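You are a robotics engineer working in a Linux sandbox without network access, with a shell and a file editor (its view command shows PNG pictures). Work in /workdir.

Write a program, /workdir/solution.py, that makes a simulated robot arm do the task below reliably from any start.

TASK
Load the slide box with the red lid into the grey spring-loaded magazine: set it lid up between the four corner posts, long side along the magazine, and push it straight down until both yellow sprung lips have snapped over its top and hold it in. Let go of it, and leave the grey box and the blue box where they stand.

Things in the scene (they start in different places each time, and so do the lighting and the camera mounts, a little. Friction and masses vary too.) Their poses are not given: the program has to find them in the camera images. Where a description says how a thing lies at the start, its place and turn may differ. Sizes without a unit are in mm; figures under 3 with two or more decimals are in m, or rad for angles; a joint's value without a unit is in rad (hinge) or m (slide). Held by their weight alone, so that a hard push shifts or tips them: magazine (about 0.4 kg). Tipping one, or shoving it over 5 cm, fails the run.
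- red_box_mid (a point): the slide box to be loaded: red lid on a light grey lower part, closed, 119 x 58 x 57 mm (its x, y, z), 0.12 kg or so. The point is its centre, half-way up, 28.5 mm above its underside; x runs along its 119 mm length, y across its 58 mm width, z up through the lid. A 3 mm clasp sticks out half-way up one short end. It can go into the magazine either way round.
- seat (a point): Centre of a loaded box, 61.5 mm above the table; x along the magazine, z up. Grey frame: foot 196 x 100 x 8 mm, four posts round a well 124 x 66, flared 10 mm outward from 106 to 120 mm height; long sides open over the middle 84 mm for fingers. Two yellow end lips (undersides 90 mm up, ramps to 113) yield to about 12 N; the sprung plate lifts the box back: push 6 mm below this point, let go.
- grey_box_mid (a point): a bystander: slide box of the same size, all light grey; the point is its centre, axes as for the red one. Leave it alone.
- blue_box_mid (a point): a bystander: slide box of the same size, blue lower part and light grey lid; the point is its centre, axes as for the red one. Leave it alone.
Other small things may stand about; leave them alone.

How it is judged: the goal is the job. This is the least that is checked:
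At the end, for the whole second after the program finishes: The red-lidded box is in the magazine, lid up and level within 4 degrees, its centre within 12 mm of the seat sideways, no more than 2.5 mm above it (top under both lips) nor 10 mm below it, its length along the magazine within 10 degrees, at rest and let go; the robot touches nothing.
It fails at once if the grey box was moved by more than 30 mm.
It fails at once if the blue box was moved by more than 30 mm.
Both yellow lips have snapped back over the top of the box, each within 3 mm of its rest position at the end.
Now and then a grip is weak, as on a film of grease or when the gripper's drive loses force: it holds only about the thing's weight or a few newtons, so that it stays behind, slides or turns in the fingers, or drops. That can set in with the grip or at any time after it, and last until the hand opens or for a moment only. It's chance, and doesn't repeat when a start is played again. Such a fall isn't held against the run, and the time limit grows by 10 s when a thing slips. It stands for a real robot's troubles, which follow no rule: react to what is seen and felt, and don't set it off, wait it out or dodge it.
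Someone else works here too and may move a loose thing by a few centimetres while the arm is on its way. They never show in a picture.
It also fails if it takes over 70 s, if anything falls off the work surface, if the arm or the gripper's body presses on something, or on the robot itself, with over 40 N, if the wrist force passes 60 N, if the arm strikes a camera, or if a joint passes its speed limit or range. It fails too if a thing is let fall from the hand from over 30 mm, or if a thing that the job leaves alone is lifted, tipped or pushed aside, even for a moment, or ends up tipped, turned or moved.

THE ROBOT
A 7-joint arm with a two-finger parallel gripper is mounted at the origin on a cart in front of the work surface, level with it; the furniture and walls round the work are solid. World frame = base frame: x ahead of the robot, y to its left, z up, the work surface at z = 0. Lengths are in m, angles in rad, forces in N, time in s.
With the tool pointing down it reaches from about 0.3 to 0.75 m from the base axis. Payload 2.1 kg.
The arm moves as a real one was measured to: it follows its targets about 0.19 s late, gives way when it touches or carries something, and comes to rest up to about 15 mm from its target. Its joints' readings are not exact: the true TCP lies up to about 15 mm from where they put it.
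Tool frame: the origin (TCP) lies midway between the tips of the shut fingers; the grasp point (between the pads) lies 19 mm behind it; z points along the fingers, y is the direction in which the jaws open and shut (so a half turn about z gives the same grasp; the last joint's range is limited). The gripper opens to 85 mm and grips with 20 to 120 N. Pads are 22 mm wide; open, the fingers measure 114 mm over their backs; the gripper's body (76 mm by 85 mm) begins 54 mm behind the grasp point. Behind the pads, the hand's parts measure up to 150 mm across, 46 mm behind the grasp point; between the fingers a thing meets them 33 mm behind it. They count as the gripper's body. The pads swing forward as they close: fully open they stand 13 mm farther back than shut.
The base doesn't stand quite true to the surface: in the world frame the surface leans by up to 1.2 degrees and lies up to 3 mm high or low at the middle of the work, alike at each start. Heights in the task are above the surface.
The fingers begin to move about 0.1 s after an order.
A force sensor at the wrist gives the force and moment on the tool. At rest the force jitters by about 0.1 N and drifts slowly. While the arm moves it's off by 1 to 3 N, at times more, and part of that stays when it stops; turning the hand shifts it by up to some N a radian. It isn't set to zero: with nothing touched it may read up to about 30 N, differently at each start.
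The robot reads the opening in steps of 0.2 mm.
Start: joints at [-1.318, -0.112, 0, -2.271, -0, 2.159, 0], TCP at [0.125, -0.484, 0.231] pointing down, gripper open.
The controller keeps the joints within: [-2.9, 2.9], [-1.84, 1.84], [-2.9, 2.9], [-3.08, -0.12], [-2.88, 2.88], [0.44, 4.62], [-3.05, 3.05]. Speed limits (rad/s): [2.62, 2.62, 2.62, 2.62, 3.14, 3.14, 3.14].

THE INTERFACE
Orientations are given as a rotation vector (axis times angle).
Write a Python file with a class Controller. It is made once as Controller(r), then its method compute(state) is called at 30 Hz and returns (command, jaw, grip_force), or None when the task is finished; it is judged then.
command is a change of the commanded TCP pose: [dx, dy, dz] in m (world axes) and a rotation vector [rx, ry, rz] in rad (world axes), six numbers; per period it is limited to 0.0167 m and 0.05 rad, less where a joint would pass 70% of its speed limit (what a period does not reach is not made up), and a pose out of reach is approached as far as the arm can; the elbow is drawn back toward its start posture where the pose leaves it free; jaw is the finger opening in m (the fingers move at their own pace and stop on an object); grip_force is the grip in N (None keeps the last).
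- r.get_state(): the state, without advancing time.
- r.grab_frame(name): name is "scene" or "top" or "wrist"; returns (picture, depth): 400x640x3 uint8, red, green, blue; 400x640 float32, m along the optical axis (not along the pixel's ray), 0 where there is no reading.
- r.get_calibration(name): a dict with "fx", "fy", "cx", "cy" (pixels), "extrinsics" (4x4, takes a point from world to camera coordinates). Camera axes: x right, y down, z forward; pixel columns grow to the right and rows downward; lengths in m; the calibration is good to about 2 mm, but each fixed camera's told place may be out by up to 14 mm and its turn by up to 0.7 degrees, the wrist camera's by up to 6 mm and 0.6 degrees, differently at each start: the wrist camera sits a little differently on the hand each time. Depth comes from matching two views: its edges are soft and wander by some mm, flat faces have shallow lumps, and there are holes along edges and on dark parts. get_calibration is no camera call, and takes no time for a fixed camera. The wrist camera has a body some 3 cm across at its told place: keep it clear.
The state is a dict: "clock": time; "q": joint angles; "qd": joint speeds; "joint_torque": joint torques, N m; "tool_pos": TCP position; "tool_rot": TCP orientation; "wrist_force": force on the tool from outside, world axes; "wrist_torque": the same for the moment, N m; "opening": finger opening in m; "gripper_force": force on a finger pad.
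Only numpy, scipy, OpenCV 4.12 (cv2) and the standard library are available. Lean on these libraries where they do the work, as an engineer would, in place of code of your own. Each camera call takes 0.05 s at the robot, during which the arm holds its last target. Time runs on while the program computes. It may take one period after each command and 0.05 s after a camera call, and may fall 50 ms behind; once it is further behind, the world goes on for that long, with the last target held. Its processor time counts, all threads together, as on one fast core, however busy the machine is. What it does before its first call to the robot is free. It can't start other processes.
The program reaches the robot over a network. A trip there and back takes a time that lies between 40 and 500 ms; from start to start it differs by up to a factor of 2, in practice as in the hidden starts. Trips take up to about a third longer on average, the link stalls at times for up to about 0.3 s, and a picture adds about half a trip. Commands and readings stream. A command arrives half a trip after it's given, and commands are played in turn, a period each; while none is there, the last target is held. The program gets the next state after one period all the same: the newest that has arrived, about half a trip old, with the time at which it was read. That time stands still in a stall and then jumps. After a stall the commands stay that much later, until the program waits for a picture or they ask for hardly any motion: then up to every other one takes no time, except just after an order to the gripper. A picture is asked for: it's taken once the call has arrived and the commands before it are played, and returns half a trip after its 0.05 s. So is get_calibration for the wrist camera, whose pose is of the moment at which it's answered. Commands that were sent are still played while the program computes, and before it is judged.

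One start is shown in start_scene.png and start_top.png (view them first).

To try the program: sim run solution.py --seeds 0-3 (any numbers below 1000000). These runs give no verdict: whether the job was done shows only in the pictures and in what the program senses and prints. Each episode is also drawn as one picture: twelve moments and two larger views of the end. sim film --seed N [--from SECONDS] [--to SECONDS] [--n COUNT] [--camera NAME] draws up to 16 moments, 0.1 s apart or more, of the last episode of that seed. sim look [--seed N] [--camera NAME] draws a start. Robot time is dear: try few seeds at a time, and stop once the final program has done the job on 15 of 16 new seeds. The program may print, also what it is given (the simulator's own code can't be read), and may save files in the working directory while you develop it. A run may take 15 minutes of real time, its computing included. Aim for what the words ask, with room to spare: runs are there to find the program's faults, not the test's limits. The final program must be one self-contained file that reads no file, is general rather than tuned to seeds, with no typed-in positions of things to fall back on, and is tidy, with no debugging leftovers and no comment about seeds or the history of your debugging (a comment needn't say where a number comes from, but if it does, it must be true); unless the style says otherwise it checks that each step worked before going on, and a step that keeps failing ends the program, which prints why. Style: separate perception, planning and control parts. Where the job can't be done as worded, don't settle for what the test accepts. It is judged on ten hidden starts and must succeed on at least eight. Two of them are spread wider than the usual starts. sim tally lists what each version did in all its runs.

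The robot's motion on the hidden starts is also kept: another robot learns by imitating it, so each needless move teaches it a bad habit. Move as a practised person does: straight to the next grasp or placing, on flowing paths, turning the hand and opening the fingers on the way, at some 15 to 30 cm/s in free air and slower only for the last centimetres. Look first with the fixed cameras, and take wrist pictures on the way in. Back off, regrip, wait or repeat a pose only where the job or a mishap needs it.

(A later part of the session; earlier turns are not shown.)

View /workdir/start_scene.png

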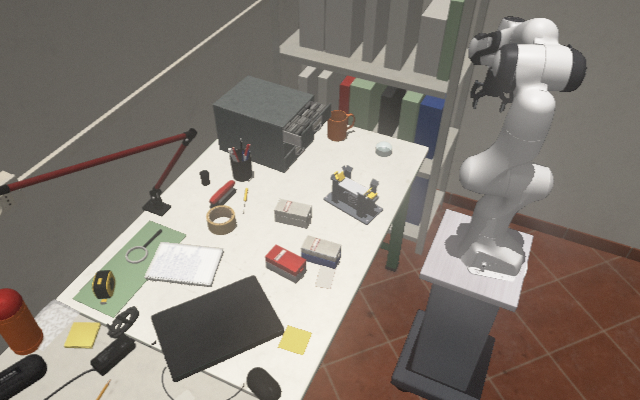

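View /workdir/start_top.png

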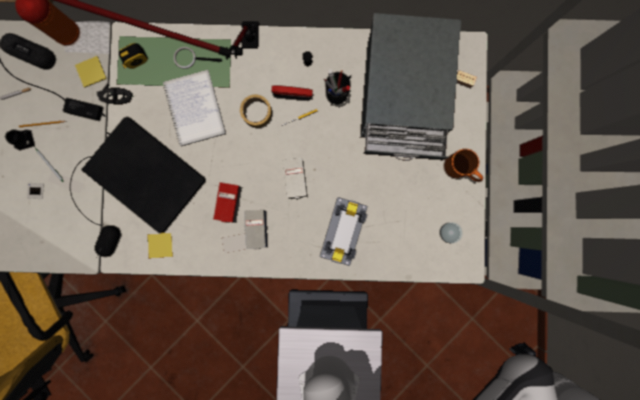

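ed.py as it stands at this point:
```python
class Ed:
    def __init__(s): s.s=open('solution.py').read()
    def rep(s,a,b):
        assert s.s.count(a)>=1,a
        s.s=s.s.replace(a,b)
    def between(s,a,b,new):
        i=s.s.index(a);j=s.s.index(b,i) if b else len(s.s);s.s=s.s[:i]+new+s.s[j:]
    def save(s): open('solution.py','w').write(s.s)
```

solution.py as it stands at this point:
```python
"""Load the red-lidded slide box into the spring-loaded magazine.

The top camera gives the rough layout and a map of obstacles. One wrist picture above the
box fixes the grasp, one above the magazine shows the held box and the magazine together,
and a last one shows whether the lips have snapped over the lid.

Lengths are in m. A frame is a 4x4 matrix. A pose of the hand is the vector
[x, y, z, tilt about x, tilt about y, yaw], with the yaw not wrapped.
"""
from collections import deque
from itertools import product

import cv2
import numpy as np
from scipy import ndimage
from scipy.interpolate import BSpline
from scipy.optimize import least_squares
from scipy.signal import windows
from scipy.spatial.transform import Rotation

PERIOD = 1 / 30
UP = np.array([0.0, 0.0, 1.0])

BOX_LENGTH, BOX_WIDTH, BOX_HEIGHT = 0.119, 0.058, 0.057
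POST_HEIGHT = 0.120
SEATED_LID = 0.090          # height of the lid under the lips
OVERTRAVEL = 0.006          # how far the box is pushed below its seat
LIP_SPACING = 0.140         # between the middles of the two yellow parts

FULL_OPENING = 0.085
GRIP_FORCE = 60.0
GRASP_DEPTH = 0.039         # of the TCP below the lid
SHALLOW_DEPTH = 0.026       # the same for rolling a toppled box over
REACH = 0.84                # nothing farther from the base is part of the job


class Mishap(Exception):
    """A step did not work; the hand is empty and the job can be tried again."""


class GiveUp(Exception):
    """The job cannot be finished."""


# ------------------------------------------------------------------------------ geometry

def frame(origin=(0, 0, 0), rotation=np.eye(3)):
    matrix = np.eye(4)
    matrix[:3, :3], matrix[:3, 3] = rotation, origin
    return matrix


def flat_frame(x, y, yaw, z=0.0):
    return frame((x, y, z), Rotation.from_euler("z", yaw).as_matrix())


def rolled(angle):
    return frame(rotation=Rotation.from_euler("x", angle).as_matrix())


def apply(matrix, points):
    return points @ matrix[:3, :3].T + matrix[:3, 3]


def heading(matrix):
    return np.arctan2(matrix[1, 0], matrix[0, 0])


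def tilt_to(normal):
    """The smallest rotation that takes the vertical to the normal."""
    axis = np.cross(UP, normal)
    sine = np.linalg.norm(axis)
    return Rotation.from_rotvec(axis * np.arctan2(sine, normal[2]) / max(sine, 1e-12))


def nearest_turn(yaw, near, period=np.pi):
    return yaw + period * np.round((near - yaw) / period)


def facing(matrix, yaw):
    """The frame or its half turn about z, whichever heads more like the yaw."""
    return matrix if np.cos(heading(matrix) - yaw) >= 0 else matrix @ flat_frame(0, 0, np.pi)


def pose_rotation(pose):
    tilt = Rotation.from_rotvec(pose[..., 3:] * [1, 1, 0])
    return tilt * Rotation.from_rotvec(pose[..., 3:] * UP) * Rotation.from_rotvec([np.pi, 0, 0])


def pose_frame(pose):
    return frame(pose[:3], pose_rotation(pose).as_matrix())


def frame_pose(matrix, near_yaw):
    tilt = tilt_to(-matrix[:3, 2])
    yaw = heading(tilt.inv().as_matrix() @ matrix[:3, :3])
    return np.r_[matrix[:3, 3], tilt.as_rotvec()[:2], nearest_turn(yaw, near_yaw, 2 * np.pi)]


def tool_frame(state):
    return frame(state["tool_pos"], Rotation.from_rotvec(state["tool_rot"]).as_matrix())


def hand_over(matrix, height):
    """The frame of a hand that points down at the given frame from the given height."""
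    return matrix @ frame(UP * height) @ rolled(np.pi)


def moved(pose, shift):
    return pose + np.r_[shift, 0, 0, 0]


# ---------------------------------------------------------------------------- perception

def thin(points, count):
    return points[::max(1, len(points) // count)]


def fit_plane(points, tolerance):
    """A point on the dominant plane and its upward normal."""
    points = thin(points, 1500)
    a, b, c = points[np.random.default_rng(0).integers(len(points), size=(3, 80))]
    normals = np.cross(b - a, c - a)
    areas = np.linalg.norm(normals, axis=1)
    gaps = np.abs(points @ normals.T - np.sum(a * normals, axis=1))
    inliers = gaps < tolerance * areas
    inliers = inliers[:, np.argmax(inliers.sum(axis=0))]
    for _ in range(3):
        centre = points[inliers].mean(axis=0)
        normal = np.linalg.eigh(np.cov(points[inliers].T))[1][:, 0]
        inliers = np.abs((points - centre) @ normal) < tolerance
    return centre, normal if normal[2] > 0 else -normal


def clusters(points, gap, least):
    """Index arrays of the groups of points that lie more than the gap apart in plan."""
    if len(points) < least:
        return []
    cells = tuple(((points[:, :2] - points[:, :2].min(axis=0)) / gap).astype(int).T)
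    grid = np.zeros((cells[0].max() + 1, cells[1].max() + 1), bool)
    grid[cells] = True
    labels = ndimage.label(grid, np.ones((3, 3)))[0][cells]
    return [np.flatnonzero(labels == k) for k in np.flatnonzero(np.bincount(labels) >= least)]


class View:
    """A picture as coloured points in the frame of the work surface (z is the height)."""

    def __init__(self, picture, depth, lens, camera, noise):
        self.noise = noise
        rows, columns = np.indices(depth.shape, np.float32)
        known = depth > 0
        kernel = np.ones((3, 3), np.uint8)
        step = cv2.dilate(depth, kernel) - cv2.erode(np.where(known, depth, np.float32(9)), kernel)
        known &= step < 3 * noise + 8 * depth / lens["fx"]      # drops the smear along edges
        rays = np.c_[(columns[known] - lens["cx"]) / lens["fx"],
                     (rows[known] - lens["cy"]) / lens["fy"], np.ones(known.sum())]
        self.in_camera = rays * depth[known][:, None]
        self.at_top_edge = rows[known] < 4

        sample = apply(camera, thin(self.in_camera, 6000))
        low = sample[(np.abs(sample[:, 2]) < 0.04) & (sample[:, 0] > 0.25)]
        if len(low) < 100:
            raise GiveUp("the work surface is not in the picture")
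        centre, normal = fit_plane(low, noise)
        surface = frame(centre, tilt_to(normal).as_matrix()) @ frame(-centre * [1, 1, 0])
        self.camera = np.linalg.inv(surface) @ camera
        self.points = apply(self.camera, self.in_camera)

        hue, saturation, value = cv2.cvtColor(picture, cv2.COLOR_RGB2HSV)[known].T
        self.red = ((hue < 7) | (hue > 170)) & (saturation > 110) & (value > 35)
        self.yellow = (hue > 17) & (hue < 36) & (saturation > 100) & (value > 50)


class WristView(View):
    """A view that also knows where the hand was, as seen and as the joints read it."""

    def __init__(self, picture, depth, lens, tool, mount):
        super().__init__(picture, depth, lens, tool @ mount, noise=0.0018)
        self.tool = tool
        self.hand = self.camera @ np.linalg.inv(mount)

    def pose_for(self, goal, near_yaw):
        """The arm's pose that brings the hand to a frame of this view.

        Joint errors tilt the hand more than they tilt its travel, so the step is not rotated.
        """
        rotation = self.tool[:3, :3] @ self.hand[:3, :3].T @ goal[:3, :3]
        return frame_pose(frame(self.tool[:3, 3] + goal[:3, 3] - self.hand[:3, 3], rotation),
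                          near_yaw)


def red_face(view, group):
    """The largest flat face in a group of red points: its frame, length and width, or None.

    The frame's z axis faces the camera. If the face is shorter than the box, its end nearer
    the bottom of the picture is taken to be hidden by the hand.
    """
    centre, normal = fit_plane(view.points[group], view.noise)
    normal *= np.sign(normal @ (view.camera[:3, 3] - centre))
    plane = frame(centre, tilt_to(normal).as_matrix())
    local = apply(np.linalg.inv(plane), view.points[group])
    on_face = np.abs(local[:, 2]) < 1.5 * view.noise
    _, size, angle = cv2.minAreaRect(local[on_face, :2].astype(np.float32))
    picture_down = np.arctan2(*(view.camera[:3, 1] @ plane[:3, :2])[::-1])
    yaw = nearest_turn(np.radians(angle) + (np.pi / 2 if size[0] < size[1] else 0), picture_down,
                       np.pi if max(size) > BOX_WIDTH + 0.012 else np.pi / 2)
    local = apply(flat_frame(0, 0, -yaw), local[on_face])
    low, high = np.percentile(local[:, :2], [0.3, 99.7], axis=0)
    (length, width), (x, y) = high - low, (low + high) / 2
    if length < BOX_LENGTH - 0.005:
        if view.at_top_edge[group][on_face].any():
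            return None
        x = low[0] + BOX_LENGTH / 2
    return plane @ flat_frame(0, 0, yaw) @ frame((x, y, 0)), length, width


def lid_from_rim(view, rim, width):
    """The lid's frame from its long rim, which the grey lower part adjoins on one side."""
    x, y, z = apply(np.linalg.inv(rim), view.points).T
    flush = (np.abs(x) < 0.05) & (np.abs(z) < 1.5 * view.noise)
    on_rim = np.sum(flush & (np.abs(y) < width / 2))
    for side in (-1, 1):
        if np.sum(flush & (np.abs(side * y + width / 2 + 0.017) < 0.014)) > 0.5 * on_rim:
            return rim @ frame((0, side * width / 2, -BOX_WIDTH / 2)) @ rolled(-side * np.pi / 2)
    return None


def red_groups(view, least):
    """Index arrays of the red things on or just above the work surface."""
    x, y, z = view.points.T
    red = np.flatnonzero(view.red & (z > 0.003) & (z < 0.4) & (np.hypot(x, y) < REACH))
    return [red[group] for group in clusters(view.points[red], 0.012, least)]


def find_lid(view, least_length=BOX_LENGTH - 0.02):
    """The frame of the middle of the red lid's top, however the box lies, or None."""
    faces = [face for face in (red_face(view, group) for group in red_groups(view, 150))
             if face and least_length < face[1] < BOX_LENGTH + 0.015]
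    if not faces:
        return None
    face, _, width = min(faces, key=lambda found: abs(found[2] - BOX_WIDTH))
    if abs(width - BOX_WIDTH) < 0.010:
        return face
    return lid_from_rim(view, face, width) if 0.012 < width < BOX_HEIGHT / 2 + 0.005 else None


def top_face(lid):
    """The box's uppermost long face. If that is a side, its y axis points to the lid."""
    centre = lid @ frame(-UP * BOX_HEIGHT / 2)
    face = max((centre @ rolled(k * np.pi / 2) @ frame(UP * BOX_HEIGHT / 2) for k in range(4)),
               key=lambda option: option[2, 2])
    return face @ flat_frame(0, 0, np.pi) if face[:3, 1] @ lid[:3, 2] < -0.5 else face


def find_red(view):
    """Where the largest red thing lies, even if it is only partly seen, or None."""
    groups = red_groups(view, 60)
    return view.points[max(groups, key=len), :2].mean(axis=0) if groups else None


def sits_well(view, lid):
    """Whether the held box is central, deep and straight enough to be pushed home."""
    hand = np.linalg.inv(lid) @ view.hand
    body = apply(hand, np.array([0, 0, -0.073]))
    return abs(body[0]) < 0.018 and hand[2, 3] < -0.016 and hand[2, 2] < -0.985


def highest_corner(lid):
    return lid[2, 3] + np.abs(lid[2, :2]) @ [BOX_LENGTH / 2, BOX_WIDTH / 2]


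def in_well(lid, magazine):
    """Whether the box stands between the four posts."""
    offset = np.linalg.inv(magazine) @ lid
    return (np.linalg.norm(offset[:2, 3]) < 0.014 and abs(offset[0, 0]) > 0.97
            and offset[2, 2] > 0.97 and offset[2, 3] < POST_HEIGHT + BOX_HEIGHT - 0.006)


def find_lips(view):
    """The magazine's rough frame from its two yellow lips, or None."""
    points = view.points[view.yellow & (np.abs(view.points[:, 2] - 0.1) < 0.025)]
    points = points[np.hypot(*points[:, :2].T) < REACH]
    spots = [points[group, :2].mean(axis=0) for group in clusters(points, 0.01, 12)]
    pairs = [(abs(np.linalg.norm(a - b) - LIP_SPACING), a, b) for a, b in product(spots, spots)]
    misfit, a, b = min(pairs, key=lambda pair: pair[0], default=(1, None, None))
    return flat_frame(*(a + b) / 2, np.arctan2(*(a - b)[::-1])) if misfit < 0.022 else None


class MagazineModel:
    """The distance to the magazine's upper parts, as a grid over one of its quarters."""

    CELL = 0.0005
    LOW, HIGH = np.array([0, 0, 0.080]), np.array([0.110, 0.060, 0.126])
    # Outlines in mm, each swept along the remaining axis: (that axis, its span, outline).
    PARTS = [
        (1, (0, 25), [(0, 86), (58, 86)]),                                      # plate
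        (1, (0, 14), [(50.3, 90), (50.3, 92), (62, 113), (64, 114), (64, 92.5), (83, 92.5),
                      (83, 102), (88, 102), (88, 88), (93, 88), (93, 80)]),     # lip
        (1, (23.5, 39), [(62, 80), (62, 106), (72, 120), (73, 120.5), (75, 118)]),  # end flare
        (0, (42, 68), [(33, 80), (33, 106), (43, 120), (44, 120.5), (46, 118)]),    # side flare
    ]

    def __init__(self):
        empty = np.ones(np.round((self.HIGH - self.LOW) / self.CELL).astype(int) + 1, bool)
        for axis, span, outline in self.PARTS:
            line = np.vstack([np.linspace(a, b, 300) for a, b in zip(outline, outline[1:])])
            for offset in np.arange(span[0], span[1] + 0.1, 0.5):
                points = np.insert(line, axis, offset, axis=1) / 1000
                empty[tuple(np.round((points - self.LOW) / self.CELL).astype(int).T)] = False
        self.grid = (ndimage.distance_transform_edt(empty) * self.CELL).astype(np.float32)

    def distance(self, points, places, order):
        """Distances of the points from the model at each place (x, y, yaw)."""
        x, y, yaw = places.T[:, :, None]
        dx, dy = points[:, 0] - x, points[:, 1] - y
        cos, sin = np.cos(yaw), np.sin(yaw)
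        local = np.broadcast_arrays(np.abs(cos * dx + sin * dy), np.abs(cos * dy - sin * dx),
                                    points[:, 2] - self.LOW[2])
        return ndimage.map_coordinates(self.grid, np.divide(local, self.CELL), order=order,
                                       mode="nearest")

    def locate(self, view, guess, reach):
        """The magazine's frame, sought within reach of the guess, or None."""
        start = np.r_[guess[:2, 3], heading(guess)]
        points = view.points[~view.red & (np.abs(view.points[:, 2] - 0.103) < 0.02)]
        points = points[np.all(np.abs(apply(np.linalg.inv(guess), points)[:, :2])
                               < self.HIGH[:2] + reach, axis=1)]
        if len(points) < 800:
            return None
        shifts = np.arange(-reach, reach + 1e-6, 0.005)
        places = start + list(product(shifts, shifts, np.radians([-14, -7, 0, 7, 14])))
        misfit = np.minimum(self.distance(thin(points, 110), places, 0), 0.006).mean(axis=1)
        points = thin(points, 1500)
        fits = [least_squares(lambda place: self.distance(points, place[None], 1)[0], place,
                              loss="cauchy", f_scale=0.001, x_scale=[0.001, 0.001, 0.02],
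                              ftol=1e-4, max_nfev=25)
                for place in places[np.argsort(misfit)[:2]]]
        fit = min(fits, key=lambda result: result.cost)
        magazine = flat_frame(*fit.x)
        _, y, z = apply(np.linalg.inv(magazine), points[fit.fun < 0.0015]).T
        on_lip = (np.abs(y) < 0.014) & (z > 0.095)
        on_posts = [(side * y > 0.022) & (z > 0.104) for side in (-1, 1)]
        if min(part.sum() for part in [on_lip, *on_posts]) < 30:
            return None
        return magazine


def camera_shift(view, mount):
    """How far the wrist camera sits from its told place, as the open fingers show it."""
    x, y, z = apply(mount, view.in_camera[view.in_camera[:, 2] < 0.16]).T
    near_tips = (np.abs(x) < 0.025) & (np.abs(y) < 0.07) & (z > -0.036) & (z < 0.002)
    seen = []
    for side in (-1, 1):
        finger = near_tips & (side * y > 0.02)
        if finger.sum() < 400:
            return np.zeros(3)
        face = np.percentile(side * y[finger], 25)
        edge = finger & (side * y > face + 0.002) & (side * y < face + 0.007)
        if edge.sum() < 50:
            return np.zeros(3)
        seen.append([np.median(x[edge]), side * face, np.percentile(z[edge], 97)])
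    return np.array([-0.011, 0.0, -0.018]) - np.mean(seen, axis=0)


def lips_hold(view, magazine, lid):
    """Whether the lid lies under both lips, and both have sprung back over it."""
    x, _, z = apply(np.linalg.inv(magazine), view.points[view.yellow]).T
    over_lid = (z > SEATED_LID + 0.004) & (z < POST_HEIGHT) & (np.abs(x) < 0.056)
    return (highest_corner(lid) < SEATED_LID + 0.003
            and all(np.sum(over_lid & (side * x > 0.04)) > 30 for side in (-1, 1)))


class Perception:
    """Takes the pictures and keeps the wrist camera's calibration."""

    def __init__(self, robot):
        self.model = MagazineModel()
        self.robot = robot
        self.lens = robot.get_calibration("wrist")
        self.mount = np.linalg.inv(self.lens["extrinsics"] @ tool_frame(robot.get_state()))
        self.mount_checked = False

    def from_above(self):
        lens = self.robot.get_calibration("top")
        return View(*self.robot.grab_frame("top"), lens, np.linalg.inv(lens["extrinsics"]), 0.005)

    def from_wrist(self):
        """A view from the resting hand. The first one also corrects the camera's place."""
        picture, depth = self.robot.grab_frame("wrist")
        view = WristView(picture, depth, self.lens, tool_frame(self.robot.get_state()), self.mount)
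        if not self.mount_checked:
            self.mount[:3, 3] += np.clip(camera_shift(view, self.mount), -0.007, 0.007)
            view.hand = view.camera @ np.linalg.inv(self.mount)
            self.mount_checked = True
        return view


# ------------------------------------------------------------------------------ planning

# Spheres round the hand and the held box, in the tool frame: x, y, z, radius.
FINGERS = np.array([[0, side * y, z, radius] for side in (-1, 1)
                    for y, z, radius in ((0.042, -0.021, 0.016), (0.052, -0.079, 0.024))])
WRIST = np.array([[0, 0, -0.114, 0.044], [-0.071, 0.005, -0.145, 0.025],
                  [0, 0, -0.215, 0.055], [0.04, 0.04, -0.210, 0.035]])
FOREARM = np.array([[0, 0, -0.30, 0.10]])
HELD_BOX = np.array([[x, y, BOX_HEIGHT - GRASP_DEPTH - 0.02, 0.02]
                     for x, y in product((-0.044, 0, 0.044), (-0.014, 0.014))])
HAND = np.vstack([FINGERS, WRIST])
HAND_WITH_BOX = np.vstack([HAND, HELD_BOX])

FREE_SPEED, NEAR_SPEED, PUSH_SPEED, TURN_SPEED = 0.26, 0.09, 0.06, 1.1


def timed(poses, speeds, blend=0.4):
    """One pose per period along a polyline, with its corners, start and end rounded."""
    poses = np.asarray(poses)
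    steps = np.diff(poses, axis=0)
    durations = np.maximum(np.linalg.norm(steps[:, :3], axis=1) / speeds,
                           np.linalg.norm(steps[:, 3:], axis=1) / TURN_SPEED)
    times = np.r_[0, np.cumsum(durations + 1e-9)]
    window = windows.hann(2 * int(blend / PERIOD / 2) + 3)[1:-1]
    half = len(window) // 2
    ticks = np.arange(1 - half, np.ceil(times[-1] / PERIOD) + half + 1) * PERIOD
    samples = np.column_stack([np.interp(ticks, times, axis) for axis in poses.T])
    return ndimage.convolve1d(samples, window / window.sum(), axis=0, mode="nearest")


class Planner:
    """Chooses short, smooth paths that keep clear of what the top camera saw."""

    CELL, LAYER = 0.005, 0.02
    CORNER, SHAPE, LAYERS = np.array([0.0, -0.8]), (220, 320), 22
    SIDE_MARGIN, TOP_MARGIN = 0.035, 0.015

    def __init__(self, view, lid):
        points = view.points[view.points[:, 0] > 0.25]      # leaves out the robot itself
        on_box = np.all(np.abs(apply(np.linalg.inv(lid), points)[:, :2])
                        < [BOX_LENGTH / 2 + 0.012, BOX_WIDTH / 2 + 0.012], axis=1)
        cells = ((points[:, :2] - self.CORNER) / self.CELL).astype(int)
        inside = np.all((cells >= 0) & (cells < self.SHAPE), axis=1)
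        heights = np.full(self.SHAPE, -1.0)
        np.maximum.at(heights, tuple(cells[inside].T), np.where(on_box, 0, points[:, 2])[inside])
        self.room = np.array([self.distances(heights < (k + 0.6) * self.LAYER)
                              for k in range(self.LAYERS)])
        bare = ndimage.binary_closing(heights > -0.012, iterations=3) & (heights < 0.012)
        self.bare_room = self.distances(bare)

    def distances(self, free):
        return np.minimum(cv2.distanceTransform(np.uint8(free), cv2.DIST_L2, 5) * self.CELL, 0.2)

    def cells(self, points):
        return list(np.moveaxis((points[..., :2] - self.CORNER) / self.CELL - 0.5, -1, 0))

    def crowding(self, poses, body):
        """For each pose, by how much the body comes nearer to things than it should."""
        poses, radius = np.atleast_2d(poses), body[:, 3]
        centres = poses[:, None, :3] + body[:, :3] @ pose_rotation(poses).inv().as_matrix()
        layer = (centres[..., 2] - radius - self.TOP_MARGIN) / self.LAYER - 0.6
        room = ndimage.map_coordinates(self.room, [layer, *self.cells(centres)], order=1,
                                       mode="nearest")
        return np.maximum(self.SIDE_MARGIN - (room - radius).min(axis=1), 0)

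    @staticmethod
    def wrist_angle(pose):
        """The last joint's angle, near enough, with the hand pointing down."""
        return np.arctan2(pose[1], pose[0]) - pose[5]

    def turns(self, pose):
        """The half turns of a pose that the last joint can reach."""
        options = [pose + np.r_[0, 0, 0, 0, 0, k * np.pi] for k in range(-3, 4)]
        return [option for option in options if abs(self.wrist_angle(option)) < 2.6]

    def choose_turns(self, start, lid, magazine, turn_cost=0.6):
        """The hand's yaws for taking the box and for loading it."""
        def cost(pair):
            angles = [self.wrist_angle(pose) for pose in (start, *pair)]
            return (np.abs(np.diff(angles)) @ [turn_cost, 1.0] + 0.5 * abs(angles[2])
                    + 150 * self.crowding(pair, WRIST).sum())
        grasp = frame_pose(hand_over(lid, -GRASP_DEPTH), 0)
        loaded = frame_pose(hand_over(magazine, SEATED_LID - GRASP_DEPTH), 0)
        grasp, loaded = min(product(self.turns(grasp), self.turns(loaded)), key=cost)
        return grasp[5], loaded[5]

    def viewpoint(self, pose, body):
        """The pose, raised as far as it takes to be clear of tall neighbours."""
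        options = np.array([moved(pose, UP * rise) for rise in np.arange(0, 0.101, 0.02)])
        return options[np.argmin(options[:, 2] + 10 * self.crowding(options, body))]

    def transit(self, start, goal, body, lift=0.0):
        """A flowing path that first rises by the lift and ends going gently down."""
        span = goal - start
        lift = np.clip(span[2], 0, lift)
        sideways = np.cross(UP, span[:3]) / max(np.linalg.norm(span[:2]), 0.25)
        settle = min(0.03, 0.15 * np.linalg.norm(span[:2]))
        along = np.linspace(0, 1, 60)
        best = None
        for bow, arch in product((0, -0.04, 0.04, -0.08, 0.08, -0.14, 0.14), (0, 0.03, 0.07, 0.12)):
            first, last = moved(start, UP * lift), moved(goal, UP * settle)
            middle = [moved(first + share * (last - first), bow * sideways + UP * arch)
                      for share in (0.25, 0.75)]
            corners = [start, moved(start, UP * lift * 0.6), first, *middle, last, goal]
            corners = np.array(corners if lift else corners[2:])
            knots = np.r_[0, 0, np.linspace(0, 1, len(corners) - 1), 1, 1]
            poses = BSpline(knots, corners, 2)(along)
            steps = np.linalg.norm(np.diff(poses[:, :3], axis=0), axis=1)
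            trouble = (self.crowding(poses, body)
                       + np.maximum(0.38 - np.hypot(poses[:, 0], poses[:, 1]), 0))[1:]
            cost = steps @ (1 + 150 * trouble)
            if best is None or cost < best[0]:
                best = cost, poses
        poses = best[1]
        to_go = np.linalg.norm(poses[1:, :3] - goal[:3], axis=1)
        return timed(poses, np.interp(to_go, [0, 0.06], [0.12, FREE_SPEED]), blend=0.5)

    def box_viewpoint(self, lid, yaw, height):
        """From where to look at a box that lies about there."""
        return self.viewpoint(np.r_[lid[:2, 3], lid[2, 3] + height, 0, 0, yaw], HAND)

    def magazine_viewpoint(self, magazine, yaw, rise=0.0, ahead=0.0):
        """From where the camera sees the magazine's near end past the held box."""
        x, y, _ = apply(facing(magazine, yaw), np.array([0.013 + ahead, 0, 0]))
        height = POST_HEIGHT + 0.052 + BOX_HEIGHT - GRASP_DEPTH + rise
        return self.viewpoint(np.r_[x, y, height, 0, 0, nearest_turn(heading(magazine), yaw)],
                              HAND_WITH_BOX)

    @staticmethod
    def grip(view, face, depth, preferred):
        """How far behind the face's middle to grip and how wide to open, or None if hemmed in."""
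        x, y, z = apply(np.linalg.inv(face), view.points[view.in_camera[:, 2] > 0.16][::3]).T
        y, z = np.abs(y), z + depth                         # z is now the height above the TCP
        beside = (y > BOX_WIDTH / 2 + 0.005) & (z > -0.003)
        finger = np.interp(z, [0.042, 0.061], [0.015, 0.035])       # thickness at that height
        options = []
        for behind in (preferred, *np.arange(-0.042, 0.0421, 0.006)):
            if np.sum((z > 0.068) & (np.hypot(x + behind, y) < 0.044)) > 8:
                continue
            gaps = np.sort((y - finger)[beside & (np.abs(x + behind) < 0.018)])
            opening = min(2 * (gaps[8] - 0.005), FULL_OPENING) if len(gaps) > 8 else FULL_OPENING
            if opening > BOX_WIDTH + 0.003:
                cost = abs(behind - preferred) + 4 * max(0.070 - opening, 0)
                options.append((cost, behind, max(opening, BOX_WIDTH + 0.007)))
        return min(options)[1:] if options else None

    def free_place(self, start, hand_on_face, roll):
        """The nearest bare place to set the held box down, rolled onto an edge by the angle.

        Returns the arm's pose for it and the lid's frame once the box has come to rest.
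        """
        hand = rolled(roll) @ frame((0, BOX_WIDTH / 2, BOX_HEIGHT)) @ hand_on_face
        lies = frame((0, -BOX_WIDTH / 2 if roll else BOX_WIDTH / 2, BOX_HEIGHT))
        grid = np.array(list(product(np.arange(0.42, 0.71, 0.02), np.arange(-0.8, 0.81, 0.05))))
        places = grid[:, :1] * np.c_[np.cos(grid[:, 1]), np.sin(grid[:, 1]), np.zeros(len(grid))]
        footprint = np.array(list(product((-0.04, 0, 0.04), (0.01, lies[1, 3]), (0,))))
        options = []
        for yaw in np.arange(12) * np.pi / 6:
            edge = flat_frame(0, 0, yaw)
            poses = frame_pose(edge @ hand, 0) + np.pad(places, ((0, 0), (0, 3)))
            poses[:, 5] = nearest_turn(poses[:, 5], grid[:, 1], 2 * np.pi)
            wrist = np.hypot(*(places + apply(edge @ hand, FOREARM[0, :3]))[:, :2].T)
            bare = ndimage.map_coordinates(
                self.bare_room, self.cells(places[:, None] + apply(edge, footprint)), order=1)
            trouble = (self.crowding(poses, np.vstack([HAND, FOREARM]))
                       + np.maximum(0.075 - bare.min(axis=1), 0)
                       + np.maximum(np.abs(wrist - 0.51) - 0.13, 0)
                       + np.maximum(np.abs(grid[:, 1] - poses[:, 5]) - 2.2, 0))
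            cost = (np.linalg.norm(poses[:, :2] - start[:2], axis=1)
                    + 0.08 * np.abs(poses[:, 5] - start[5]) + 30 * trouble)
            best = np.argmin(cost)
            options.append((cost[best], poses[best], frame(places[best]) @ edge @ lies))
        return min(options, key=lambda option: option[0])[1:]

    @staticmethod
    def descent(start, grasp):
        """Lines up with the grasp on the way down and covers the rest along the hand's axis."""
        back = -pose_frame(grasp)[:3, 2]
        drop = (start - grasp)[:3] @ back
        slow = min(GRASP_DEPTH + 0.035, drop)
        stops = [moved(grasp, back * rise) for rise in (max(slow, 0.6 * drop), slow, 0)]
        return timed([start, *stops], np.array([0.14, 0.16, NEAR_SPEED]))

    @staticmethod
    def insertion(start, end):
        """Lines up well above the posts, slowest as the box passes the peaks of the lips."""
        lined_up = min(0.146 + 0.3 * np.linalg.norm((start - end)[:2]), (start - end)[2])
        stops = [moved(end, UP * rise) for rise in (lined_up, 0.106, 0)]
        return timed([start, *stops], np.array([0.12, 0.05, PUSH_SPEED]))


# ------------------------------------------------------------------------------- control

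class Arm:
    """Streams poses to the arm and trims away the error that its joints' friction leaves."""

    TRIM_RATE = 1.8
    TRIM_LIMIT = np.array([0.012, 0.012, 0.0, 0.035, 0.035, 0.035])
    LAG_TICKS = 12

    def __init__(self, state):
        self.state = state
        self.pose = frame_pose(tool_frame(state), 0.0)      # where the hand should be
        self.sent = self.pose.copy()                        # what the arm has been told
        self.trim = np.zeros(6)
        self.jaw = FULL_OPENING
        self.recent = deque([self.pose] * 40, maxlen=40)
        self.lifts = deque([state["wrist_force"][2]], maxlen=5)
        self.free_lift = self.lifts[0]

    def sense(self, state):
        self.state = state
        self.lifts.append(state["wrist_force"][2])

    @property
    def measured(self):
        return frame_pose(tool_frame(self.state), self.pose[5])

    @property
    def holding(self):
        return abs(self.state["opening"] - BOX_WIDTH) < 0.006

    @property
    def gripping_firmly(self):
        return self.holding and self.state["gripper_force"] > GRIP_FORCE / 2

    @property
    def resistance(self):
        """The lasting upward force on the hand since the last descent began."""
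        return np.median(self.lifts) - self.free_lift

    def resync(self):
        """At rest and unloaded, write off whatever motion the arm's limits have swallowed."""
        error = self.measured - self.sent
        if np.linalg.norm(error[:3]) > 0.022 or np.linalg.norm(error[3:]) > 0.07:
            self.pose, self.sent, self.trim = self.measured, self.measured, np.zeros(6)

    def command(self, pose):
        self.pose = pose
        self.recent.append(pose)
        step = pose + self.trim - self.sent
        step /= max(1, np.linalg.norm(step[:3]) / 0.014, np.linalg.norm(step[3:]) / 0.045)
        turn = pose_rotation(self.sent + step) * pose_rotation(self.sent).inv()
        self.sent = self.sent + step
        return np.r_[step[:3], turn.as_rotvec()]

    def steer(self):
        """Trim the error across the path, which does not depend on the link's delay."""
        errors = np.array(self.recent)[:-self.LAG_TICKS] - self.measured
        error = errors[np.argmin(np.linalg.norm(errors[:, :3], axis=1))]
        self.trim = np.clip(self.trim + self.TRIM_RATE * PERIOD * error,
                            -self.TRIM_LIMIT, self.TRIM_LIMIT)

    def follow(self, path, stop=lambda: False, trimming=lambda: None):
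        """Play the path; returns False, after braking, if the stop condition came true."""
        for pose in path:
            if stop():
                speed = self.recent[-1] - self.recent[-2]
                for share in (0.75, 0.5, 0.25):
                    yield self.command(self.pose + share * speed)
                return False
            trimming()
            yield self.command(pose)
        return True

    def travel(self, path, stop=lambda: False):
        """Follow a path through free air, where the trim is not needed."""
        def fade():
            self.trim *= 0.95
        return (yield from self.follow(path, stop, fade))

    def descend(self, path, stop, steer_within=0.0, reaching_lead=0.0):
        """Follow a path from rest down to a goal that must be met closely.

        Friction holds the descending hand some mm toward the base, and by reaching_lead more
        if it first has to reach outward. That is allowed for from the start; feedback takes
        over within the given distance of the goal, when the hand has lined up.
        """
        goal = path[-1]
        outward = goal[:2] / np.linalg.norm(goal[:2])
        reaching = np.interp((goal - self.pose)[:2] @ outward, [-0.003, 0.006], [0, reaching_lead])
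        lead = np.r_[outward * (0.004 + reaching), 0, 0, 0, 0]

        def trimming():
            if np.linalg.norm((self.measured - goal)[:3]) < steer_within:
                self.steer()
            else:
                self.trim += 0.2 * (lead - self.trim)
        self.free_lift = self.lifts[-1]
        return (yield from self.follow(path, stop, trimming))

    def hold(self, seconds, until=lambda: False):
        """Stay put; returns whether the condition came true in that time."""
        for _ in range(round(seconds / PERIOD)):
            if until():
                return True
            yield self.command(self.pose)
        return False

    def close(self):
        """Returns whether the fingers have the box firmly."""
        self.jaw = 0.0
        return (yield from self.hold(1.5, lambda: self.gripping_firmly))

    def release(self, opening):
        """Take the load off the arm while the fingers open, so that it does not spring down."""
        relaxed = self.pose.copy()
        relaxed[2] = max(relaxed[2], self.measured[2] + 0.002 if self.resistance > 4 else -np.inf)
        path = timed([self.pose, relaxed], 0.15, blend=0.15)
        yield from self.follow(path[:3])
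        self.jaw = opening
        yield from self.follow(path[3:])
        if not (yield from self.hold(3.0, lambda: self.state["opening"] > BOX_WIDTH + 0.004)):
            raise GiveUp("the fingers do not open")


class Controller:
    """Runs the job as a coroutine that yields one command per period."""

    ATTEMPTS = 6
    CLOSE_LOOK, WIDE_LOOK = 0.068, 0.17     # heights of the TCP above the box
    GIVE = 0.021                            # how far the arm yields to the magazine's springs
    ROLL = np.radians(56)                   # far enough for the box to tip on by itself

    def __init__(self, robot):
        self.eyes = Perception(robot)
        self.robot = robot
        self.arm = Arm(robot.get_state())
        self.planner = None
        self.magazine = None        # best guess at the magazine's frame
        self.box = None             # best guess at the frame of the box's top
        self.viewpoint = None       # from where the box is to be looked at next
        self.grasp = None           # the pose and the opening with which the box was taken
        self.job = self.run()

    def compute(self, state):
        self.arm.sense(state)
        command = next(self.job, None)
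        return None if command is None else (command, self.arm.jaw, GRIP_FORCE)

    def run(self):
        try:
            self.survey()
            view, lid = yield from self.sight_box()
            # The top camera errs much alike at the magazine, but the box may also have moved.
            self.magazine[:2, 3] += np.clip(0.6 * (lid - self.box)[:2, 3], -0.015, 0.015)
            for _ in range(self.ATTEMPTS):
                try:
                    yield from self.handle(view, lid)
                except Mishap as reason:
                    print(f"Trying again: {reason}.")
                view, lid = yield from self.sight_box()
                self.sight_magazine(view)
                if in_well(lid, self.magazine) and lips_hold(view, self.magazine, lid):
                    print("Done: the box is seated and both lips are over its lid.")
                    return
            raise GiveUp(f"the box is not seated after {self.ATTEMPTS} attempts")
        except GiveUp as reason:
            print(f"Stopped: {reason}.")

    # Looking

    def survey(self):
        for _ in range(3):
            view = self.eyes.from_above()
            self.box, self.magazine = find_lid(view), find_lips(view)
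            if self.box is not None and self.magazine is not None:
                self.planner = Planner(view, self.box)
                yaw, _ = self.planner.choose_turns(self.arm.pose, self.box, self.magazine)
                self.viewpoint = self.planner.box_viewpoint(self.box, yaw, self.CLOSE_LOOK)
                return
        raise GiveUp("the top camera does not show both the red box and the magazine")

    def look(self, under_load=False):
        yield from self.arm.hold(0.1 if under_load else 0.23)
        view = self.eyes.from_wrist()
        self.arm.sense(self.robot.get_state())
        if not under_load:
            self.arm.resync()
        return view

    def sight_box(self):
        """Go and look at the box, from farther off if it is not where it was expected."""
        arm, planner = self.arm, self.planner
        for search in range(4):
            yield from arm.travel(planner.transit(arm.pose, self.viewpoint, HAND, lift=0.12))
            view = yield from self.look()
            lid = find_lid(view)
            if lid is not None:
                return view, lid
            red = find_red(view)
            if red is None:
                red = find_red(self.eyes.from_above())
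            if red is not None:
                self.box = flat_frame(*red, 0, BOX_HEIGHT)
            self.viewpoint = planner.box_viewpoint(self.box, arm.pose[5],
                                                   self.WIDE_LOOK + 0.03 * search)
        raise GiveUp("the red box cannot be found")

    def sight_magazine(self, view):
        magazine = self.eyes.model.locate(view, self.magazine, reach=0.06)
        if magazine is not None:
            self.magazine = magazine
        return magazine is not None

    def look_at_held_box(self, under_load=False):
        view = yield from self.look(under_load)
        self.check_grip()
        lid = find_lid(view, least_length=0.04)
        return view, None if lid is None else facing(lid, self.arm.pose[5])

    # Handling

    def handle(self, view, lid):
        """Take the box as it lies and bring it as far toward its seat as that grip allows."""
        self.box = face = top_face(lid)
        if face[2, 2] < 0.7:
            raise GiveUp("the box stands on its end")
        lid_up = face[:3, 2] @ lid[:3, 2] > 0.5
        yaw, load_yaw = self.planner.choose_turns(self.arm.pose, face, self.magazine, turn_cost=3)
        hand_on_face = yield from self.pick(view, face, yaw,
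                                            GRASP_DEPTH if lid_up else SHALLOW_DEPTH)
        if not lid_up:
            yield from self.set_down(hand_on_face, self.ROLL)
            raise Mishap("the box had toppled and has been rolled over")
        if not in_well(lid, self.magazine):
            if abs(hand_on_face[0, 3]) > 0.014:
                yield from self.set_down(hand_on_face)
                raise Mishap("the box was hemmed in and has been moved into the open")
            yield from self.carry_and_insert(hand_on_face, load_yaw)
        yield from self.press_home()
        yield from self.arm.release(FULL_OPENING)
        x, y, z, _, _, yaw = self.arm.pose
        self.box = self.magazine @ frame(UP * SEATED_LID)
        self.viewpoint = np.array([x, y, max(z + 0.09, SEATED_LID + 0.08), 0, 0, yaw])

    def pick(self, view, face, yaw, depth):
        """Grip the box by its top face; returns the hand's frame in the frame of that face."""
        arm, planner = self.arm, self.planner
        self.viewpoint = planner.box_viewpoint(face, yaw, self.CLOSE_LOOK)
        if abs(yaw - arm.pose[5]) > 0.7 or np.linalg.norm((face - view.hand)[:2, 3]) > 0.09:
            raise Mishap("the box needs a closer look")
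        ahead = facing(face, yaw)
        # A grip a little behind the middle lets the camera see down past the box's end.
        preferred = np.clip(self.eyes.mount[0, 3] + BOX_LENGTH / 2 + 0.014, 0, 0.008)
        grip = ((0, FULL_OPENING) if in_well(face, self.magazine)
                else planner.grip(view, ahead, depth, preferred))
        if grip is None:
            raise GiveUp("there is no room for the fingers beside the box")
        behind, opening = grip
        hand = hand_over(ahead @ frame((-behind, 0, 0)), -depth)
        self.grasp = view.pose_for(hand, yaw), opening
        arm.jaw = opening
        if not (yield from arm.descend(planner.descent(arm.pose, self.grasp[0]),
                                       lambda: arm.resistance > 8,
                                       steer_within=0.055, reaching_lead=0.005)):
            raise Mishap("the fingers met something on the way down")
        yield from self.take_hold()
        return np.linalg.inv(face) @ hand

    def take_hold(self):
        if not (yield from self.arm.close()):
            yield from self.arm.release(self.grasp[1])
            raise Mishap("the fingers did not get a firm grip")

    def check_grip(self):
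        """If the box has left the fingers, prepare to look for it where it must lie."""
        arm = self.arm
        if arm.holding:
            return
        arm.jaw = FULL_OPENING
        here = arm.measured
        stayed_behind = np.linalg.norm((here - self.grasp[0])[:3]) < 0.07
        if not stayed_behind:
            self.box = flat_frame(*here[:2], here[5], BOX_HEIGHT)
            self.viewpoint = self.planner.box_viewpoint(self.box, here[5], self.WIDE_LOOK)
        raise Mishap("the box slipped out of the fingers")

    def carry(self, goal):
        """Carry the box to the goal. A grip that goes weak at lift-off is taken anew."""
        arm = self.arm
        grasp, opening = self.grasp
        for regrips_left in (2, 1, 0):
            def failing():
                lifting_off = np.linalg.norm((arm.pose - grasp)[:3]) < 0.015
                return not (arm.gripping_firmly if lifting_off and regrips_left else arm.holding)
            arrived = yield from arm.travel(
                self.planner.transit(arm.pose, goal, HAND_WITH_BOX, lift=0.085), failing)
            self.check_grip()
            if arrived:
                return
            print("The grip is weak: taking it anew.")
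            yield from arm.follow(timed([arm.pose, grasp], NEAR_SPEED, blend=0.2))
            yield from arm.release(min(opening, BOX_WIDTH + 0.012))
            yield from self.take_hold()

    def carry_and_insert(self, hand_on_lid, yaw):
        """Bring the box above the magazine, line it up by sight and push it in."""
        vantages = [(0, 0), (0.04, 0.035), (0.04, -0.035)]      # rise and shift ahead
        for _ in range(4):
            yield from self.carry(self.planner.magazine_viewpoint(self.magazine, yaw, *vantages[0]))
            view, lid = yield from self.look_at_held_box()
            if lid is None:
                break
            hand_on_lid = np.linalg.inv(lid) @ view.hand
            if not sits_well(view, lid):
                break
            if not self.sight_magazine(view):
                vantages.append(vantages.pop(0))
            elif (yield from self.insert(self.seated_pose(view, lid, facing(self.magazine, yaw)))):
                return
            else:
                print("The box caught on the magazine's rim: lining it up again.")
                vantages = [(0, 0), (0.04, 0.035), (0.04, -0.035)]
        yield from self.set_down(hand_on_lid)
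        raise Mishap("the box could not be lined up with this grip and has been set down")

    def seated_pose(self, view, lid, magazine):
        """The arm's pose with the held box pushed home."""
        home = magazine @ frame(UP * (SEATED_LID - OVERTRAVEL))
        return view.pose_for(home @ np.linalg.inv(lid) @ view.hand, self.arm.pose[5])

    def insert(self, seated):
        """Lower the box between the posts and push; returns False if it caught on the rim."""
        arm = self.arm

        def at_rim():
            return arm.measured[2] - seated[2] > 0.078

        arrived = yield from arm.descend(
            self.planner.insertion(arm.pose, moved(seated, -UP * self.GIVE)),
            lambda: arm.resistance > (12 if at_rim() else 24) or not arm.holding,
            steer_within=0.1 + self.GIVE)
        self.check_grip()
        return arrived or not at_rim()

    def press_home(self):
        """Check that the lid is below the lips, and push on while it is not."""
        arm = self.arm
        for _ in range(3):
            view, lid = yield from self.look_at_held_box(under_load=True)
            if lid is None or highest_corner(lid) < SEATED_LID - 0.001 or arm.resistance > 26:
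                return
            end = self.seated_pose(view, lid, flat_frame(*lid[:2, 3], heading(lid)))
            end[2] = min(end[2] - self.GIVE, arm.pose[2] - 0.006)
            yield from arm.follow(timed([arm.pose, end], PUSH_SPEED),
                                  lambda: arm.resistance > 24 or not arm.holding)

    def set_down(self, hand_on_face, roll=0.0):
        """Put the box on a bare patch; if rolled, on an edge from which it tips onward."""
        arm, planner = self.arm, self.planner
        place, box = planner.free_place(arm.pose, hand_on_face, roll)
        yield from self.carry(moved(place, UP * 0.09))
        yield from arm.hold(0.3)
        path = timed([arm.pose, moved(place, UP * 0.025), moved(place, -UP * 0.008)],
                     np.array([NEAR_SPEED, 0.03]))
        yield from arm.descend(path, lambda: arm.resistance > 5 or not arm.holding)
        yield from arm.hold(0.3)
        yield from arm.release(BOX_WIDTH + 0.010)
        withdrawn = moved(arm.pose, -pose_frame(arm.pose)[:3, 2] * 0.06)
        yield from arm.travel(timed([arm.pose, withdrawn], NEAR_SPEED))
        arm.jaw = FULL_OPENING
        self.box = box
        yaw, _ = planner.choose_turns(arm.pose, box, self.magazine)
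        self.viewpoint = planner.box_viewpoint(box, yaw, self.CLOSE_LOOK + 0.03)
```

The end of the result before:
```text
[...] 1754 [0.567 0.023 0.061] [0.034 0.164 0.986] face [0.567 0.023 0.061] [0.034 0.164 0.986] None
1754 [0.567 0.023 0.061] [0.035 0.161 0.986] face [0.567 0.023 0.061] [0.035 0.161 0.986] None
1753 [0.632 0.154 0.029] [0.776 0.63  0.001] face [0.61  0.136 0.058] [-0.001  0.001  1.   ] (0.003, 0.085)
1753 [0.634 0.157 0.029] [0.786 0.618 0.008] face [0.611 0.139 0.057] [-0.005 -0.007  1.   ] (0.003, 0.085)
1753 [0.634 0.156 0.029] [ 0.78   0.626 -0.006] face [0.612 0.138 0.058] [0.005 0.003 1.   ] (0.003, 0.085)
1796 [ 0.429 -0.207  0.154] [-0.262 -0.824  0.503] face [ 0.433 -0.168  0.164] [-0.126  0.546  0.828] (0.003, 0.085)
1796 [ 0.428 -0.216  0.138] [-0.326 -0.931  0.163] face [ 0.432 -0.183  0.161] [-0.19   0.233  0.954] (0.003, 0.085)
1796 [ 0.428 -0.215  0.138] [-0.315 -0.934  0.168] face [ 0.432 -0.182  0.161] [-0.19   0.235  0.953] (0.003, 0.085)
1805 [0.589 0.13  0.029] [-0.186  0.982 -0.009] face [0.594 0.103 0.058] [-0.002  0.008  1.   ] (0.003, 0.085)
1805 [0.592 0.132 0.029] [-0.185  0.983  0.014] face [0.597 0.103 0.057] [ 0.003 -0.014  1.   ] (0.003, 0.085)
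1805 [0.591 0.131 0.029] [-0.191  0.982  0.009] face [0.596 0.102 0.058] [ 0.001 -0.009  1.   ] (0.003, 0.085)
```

```bash
cd /workdir; cat > edit4.py <<'EOF'
from ed import Ed
e=Ed()
e.between("    def free_place(","    @staticmethod\n    def descent",'''    def free_place(self, start, hand_on_face, roll):
        """The nearest bare place to set the held box down, rolled onto an edge by the angle.

        The last joint stays near its middle, so that a rolled hand leans sideways, where the
        wrist is far from its limits. Returns the arm's pose and where the box's top will be.
        """
        hand = rolled(roll) @ frame((0, BOX_WIDTH / 2, BOX_HEIGHT)) @ hand_on_face
        rests = frame((0, -BOX_WIDTH / 2 if roll else BOX_WIDTH / 2, BOX_HEIGHT))
        footprint = np.array(list(product((-0.04, 0, 0.04), (0.01, rests[1, 3]), (0,))))
        radius, bearing = np.mgrid[0.42:0.67:0.02, -0.8:0.81:0.04].reshape(2, -1)
        places = np.c_[radius * np.cos(bearing), radius * np.sin(bearing), 0 * radius]
        options = []
        for yaw in np.arange(24) * np.pi / 12:
            edge = flat_frame(0, 0, yaw)
            pose = frame_pose(edge @ hand, 0)
            near = places[np.abs(bearing - pose[5]) < 0.6]
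            if len(near) == 0:
                continue
            poses = pose + np.pad(near, ((0, 0), (0, 3)))
            bare = ndimage.map_coordinates(
                self.bare_room, self.cells(near[:, None] + apply(edge, footprint)), order=1)
            wrist = near + apply(edge @ hand, FOREARM[0, :3])
            trouble = (self.crowding(poses, np.vstack([HAND, FOREARM]))
                       + np.maximum(0.075 - bare.min(axis=1), 0)
                       + np.maximum(np.abs(np.hypot(*wrist[:, :2].T) - 0.54) - 0.13, 0))
            cost = (np.linalg.norm(poses[:, :2] - start[:2], axis=1)
                    + 0.08 * abs(pose[5] - start[5]) + 30 * trouble)
            best = np.argmin(cost)
            options.append((cost[best], poses[best], frame(near[best]) @ edge @ rests))
        return min(options, key=lambda option: option[0])[1:]

''')
e.save()
EOF
python3 edit4.py; sed -i 's/^for k in (1754.*/for k in ():/' off2.py; for i in 1 2; do OMP_NUM_THREADS=1 OPENBLAS_NUM_THREADS=1 python3 off2.py; done
```

```text
p0_888 z 0.125 [ 0.517  0.14   0.041  0.944 -0.253 -0.262] crowd 0.000 [-0.186  0.431  0.115 -2.321  1.455  2.226 -1.088] vmax 0.95 cpu 0.14 0.01
p1_890 z 0.125 [ 0.421  0.298  0.041 -0.489 -0.846  1.047] crowd 0.000 [ 0.87   0.432  0.117 -2.318 -1.402  2.095  1.107] vmax 1.02 cpu 0.13 0.01
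p2_886 z 0.124 [0.427 0.393 0.041 0.691 0.691 0.785] crowd 0.000 [ 0.229  0.742  0.195 -1.768  0.803  1.902 -0.897] vmax 1.06 cpu 0.13 0.03
p3_889 z 0.124 [ 0.446  0.373  0.041 -0.846 -0.489  0.524] crowd 0.000 [ 0.965  0.804  0.085 -1.621 -0.873  1.696  0.977] vmax 0.95 cpu 0.14 0.03
p4_922 z 0.125 [0.423 0.232 0.041 0.691 0.691 0.785] crowd 0.000 [-0.037  0.64   0.184 -1.937  0.645  1.82  -1.052] vmax 1.29 cpu 0.15 0.02
p5_925 z 0.123 [ 0.61   0.108  0.041 -0.944 -0.253  0.262] crowd 0.000 [ 0.478  0.757  0.035 -1.718 -1.032  1.877  0.896] vmax 0.77 cpu 0.13 0.03
t_1205 z 0.125 [0.427 0.393 0.041 0.691 0.691 0.785] crowd 0.007 [ 0.229  0.741  0.194 -1.768  0.803  1.902 -0.897] vmax 0.78 cpu 0.13 0.03
t_1206 z 0.124 [ 0.601  0.264  0.041 -0.691 -0.691  0.785] crowd 0.000 [ 0.73   0.705 -0.026 -1.827 -1.244  2.101  0.849] vmax 1.75 cpu 0.12 0.03
t_1207 z 0.124 [0.454 0.326 0.041 0.846 0.489 0.524] crowd 0.000 [ 0.098  0.633  0.179 -1.966  0.945  2.01  -0.948] vmax 1.29 cpu 0.12 0.03
t_1208 z 0.124 [ 0.437 -0.043  0.041 -0.977  0.    -0.   ] crowd 0.000 [ 0.265  0.42   0.08  -2.327 -1.05   1.968  1.177] vmax 0.99 cpu 0.14 0.03
t_1237 z 0.124 [0.427 0.393 0.041 0.691 0.691 0.785] crowd 0.000 [ 0.116  0.76   0.325 -1.777  0.72   1.95  -0.854] vmax 1.19 cpu 0.14 0.03
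t_1240 z 0.126 [0.398 0.397 0.041 0.489 0.846 1.047] crowd 0.000 [ 0.213  0.821  0.285 -1.641  0.581  1.778 -0.895] vmax 1.03 cpu 0.13 0.03
t_1243 z 0.124 [ 0.424 -0.169  0.041  0.691 -0.691 -0.785] crowd 0.000 [-0.617  0.35  -0.185 -2.468  1.378  2.068 -1.194] vmax 1.85 cpu 0.14 0.02
t_1246 z 0.125 [ 0.508  0.275  0.041 -0.691 -0.691  0.785] crowd 0.000 [ 0.796  0.584  0.046 -2.039 -1.226  2.034  0.985] vmax 1.55 cpu 0.14 0.03
t_1269 z 0.124 [ 0.424 -0.17   0.041 -0.977  0.    -0.   ] crowd 0.000 [ 0.069  0.352 -0.024 -2.456 -1.308  2.12   1.176] vmax 1.11 cpu 0.12 0.03
t_1272 z 0.123 [0.411 0.409 0.041 0.691 0.691 0.785] crowd 0.007 [ 0.263  0.722  0.197 -1.806  0.835  1.933 -0.899] vmax 0.74 cpu 0.12 0.03
t_1275 z 0.125 [ 0.431  0.36   0.041 -0.846 -0.489  0.524] crowd 0.000 [ 0.899  0.764  0.171 -1.701 -0.917  1.685  1.031] vmax 1.45 cpu 0.12 0.02
t_1278 z 0.124 [ 0.513  0.092  0.041 -0.977  0.    -0.   ] crowd 0.000 [ 0.467  0.672  0.084 -1.86  -0.857  1.758  1.069] vmax 1.06 cpu 0.12 0.02
t_1301 z 0.124 [ 0.651  0.087  0.041 -0.846 -0.489  0.524] crowd 0.000 [ 0.441  0.696 -0.019 -1.842 -1.266  2.111  0.853] vmax 1.16 cpu 0.13 0.03
t_1304 z 0.125 [ 0.439  0.154  0.041 -0.944  0.253 -0.262] crowd 0.000 [ 0.572  0.716  0.084 -1.763 -0.579  1.588  1.212] vmax 1.12 cpu 0.13 0.03
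t_1307 z 0.125 [0.588 0.296 0.041 0.944 0.253 0.262] crowd 0.000 [-0.137  0.82   0.354 -1.695  0.863  2.112 -0.736] vmax 1.57 cpu 0.14 0.03
t_1310 z 0.123 [ 0.653  0.061  0.041 -0.846 -0.489  0.524] crowd 0.000 [ 0.375  0.679  0.004 -1.873 -1.321  2.129  0.865] vmax 0.99 cpu 0.15 0.03
t_1335 z 0.125 [ 0.434 -0.043  0.041  0.846 -0.489 -0.524] crowd 0.000 [-0.494  0.309 -0.048 -2.532  1.365  2.116 -1.218] vmax 2.02 cpu 0.13 0.03
t_1338 z 0.125 [ 0.6    0.033  0.041 -0.977  0.    -0.   ] crowd 0.000 [ 0.34   0.788  0.066 -1.656 -0.943  1.772  0.934] vmax 0.69 cpu 0.13 0.03
p0_888 z 0.125 [ 0.615  0.033  0.041 -0.846 -0.489  0.524] crowd 0.000 [ 0.426  0.588 -0.081 -2.041 -1.354  2.196  0.939] vmax 1.85 cpu 0.17 0.03
p1_890 z 0.125 [0.422 0.33  0.041 0.944 0.253 0.262] crowd 0.002 [ 0.113  0.479  0.2   -2.248  1.273  2.198 -1.043] vmax 2.22 cpu 0.14 0.03
p2_886 z 0.124 [0.427 0.393 0.041 0.691 0.691 0.785] crowd 0.000 [ 0.229  0.742  0.195 -1.768  0.803  1.902 -0.897] vmax 1.06 cpu 0.16 0.03
p3_889 z 0.124 [0.588 0.296 0.041 0.944 0.253 0.262] crowd 0.005 [-0.113  0.814  0.325 -1.693  0.884  2.099 -0.745] vmax 1.04 cpu 0.13 0.03
p4_922 z 0.125 [0.423 0.232 0.041 0.691 0.691 0.785] crowd 0.000 [-0.037  0.64   0.184 -1.937  0.645  1.82  -1.052] vmax 1.29 cpu 0.09 0.01
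p5_925 z 0.123 [ 0.61   0.108  0.041 -0.944 -0.253  0.262] crowd 0.000 [ 0.478  0.757  0.035 -1.718 -1.032  1.877  0.896] vmax 0.77 cpu 0.09 0.01
t_1205 z 0.125 [0.427 0.393 0.041 0.691 0.691 0.785] crowd 0.007 [ 0.229  0.741  0.194 -1.768  0.803  1.902 -0.897] vmax 0.78 cpu 0.09 0.02
t_1206 z 0.124 [0.588 0.296 0.041 0.944 0.253 0.262] crowd 0.001 [ 0.053  0.789  0.124 -1.68   1.021  2.013 -0.8  ] vmax 0.84 cpu 0.09 0.01
t_1207 z 0.124 [ 0.483  0.313  0.041 -0.489 -0.846  1.047] crowd 0.000 [ 0.854  0.514  0.044 -2.167 -1.421  2.144  1.017] vmax 1.58 cpu 0.13 0.01
t_1208 z 0.124 [ 0.434 -0.043  0.041  0.846 -0.489 -0.524] crowd 0.000 [-0.508  0.309 -0.034 -2.533  1.363  2.12  -1.217] vmax 2.61 cpu 0.08 0.01
t_1237 z 0.124 [0.427 0.393 0.041 0.691 0.691 0.785] crowd 0.000 [ 0.116  0.76   0.325 -1.777  0.72   1.95  -0.854] vmax 1.19 cpu 0.08 0.01
t_1240 z 0.126 [ 0.424  0.025  0.041 -0.846  0.489 -0.524] crowd 0.000 [ 0.281  0.626  0.115 -1.932 -0.588  1.647  1.264] vmax 0.79 cpu 0.11 0.01
t_1243 z 0.124 [ 0.424 -0.169  0.041  0.691 -0.691 -0.785] crowd 0.000 [-0.617  0.35  -0.185 -2.468  1.378  2.068 -1.194] vmax 1.85 cpu 0.09 0.01
t_1246 z 0.125 [ 0.508  0.275  0.041 -0.691 -0.691  0.785] crowd 0.000 [ 0.796  0.584  0.046 -2.039 -1.226  2.034  0.985] vmax 1.55 cpu 0.09 0.01
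t_1269 z 0.124 [ 0.424 -0.17   0.041 -0.977  0.    -0.   ] crowd 0.000 [ 0.069  0.352 -0.024 -2.456 -1.308  2.12   1.176] vmax 1.11 cpu 0.08 0.01
t_1272 z 0.123 [ 0.653  0.061  0.041 -0.846 -0.489  0.524] crowd 0.000 [ 0.452  0.681 -0.084 -1.876 -1.277  2.17   0.854] vmax 1.48 cpu 0.08 0.02
t_1275 z 0.125 [0.398 0.397 0.041 0.489 0.846 1.047] crowd 0.000 [ 0.299  0.808  0.181 -1.634  0.649  1.745 -0.933] vmax 1.15 cpu 0.08 0.02
t_1278 z 0.124 [0.435 0.154 0.041 0.846 0.489 0.524] crowd 0.030 [-0.212  0.561  0.163 -2.08   0.732  1.889 -1.085] vmax 1.57 cpu 0.10 0.03
t_1301 z 0.124 [ 0.437 -0.195  0.041  0.846 -0.489 -0.524] crowd 0.000 [-0.797  0.482 -0.035 -2.216  1.05   1.968 -1.115] vmax 1.33 cpu 0.11 0.03
t_1304 z 0.125 [ 0.439  0.154  0.041 -0.944  0.253 -0.262] crowd 0.000 [ 0.572  0.716  0.084 -1.763 -0.579  1.588  1.212] vmax 1.12 cpu 0.14 0.03
t_1307 z 0.125 [ 0.613  0.241  0.041 -0.846 -0.489  0.524] crowd 0.000 [ 0.632  0.819  0.071 -1.613 -1.096  1.882  0.835] vmax 0.74 cpu 0.15 0.02
t_1310 z 0.123 [0.425 0.424 0.041 0.691 0.691 0.785] crowd 0.013 [ 0.193  0.779  0.296 -1.734  0.761  1.956 -0.833] vmax 0.79 cpu 0.11 0.02
t_1335 z 0.125 [ 0.423  0.113  0.041 -0.846 -0.489  0.524] crowd 0.000 [ 0.557  0.366  0.152 -2.432 -1.218  2.02   1.201] vmax 1.41 cpu 0.11 0.02
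t_1338 z 0.125 [ 0.592 -0.232  0.041  0.691 -0.691 -0.785] crowd 0.000 [-0.682  0.647  0.012 -1.93   1.305  2.127 -0.896] vmax 2.24 cpu 0.11 0.02
```

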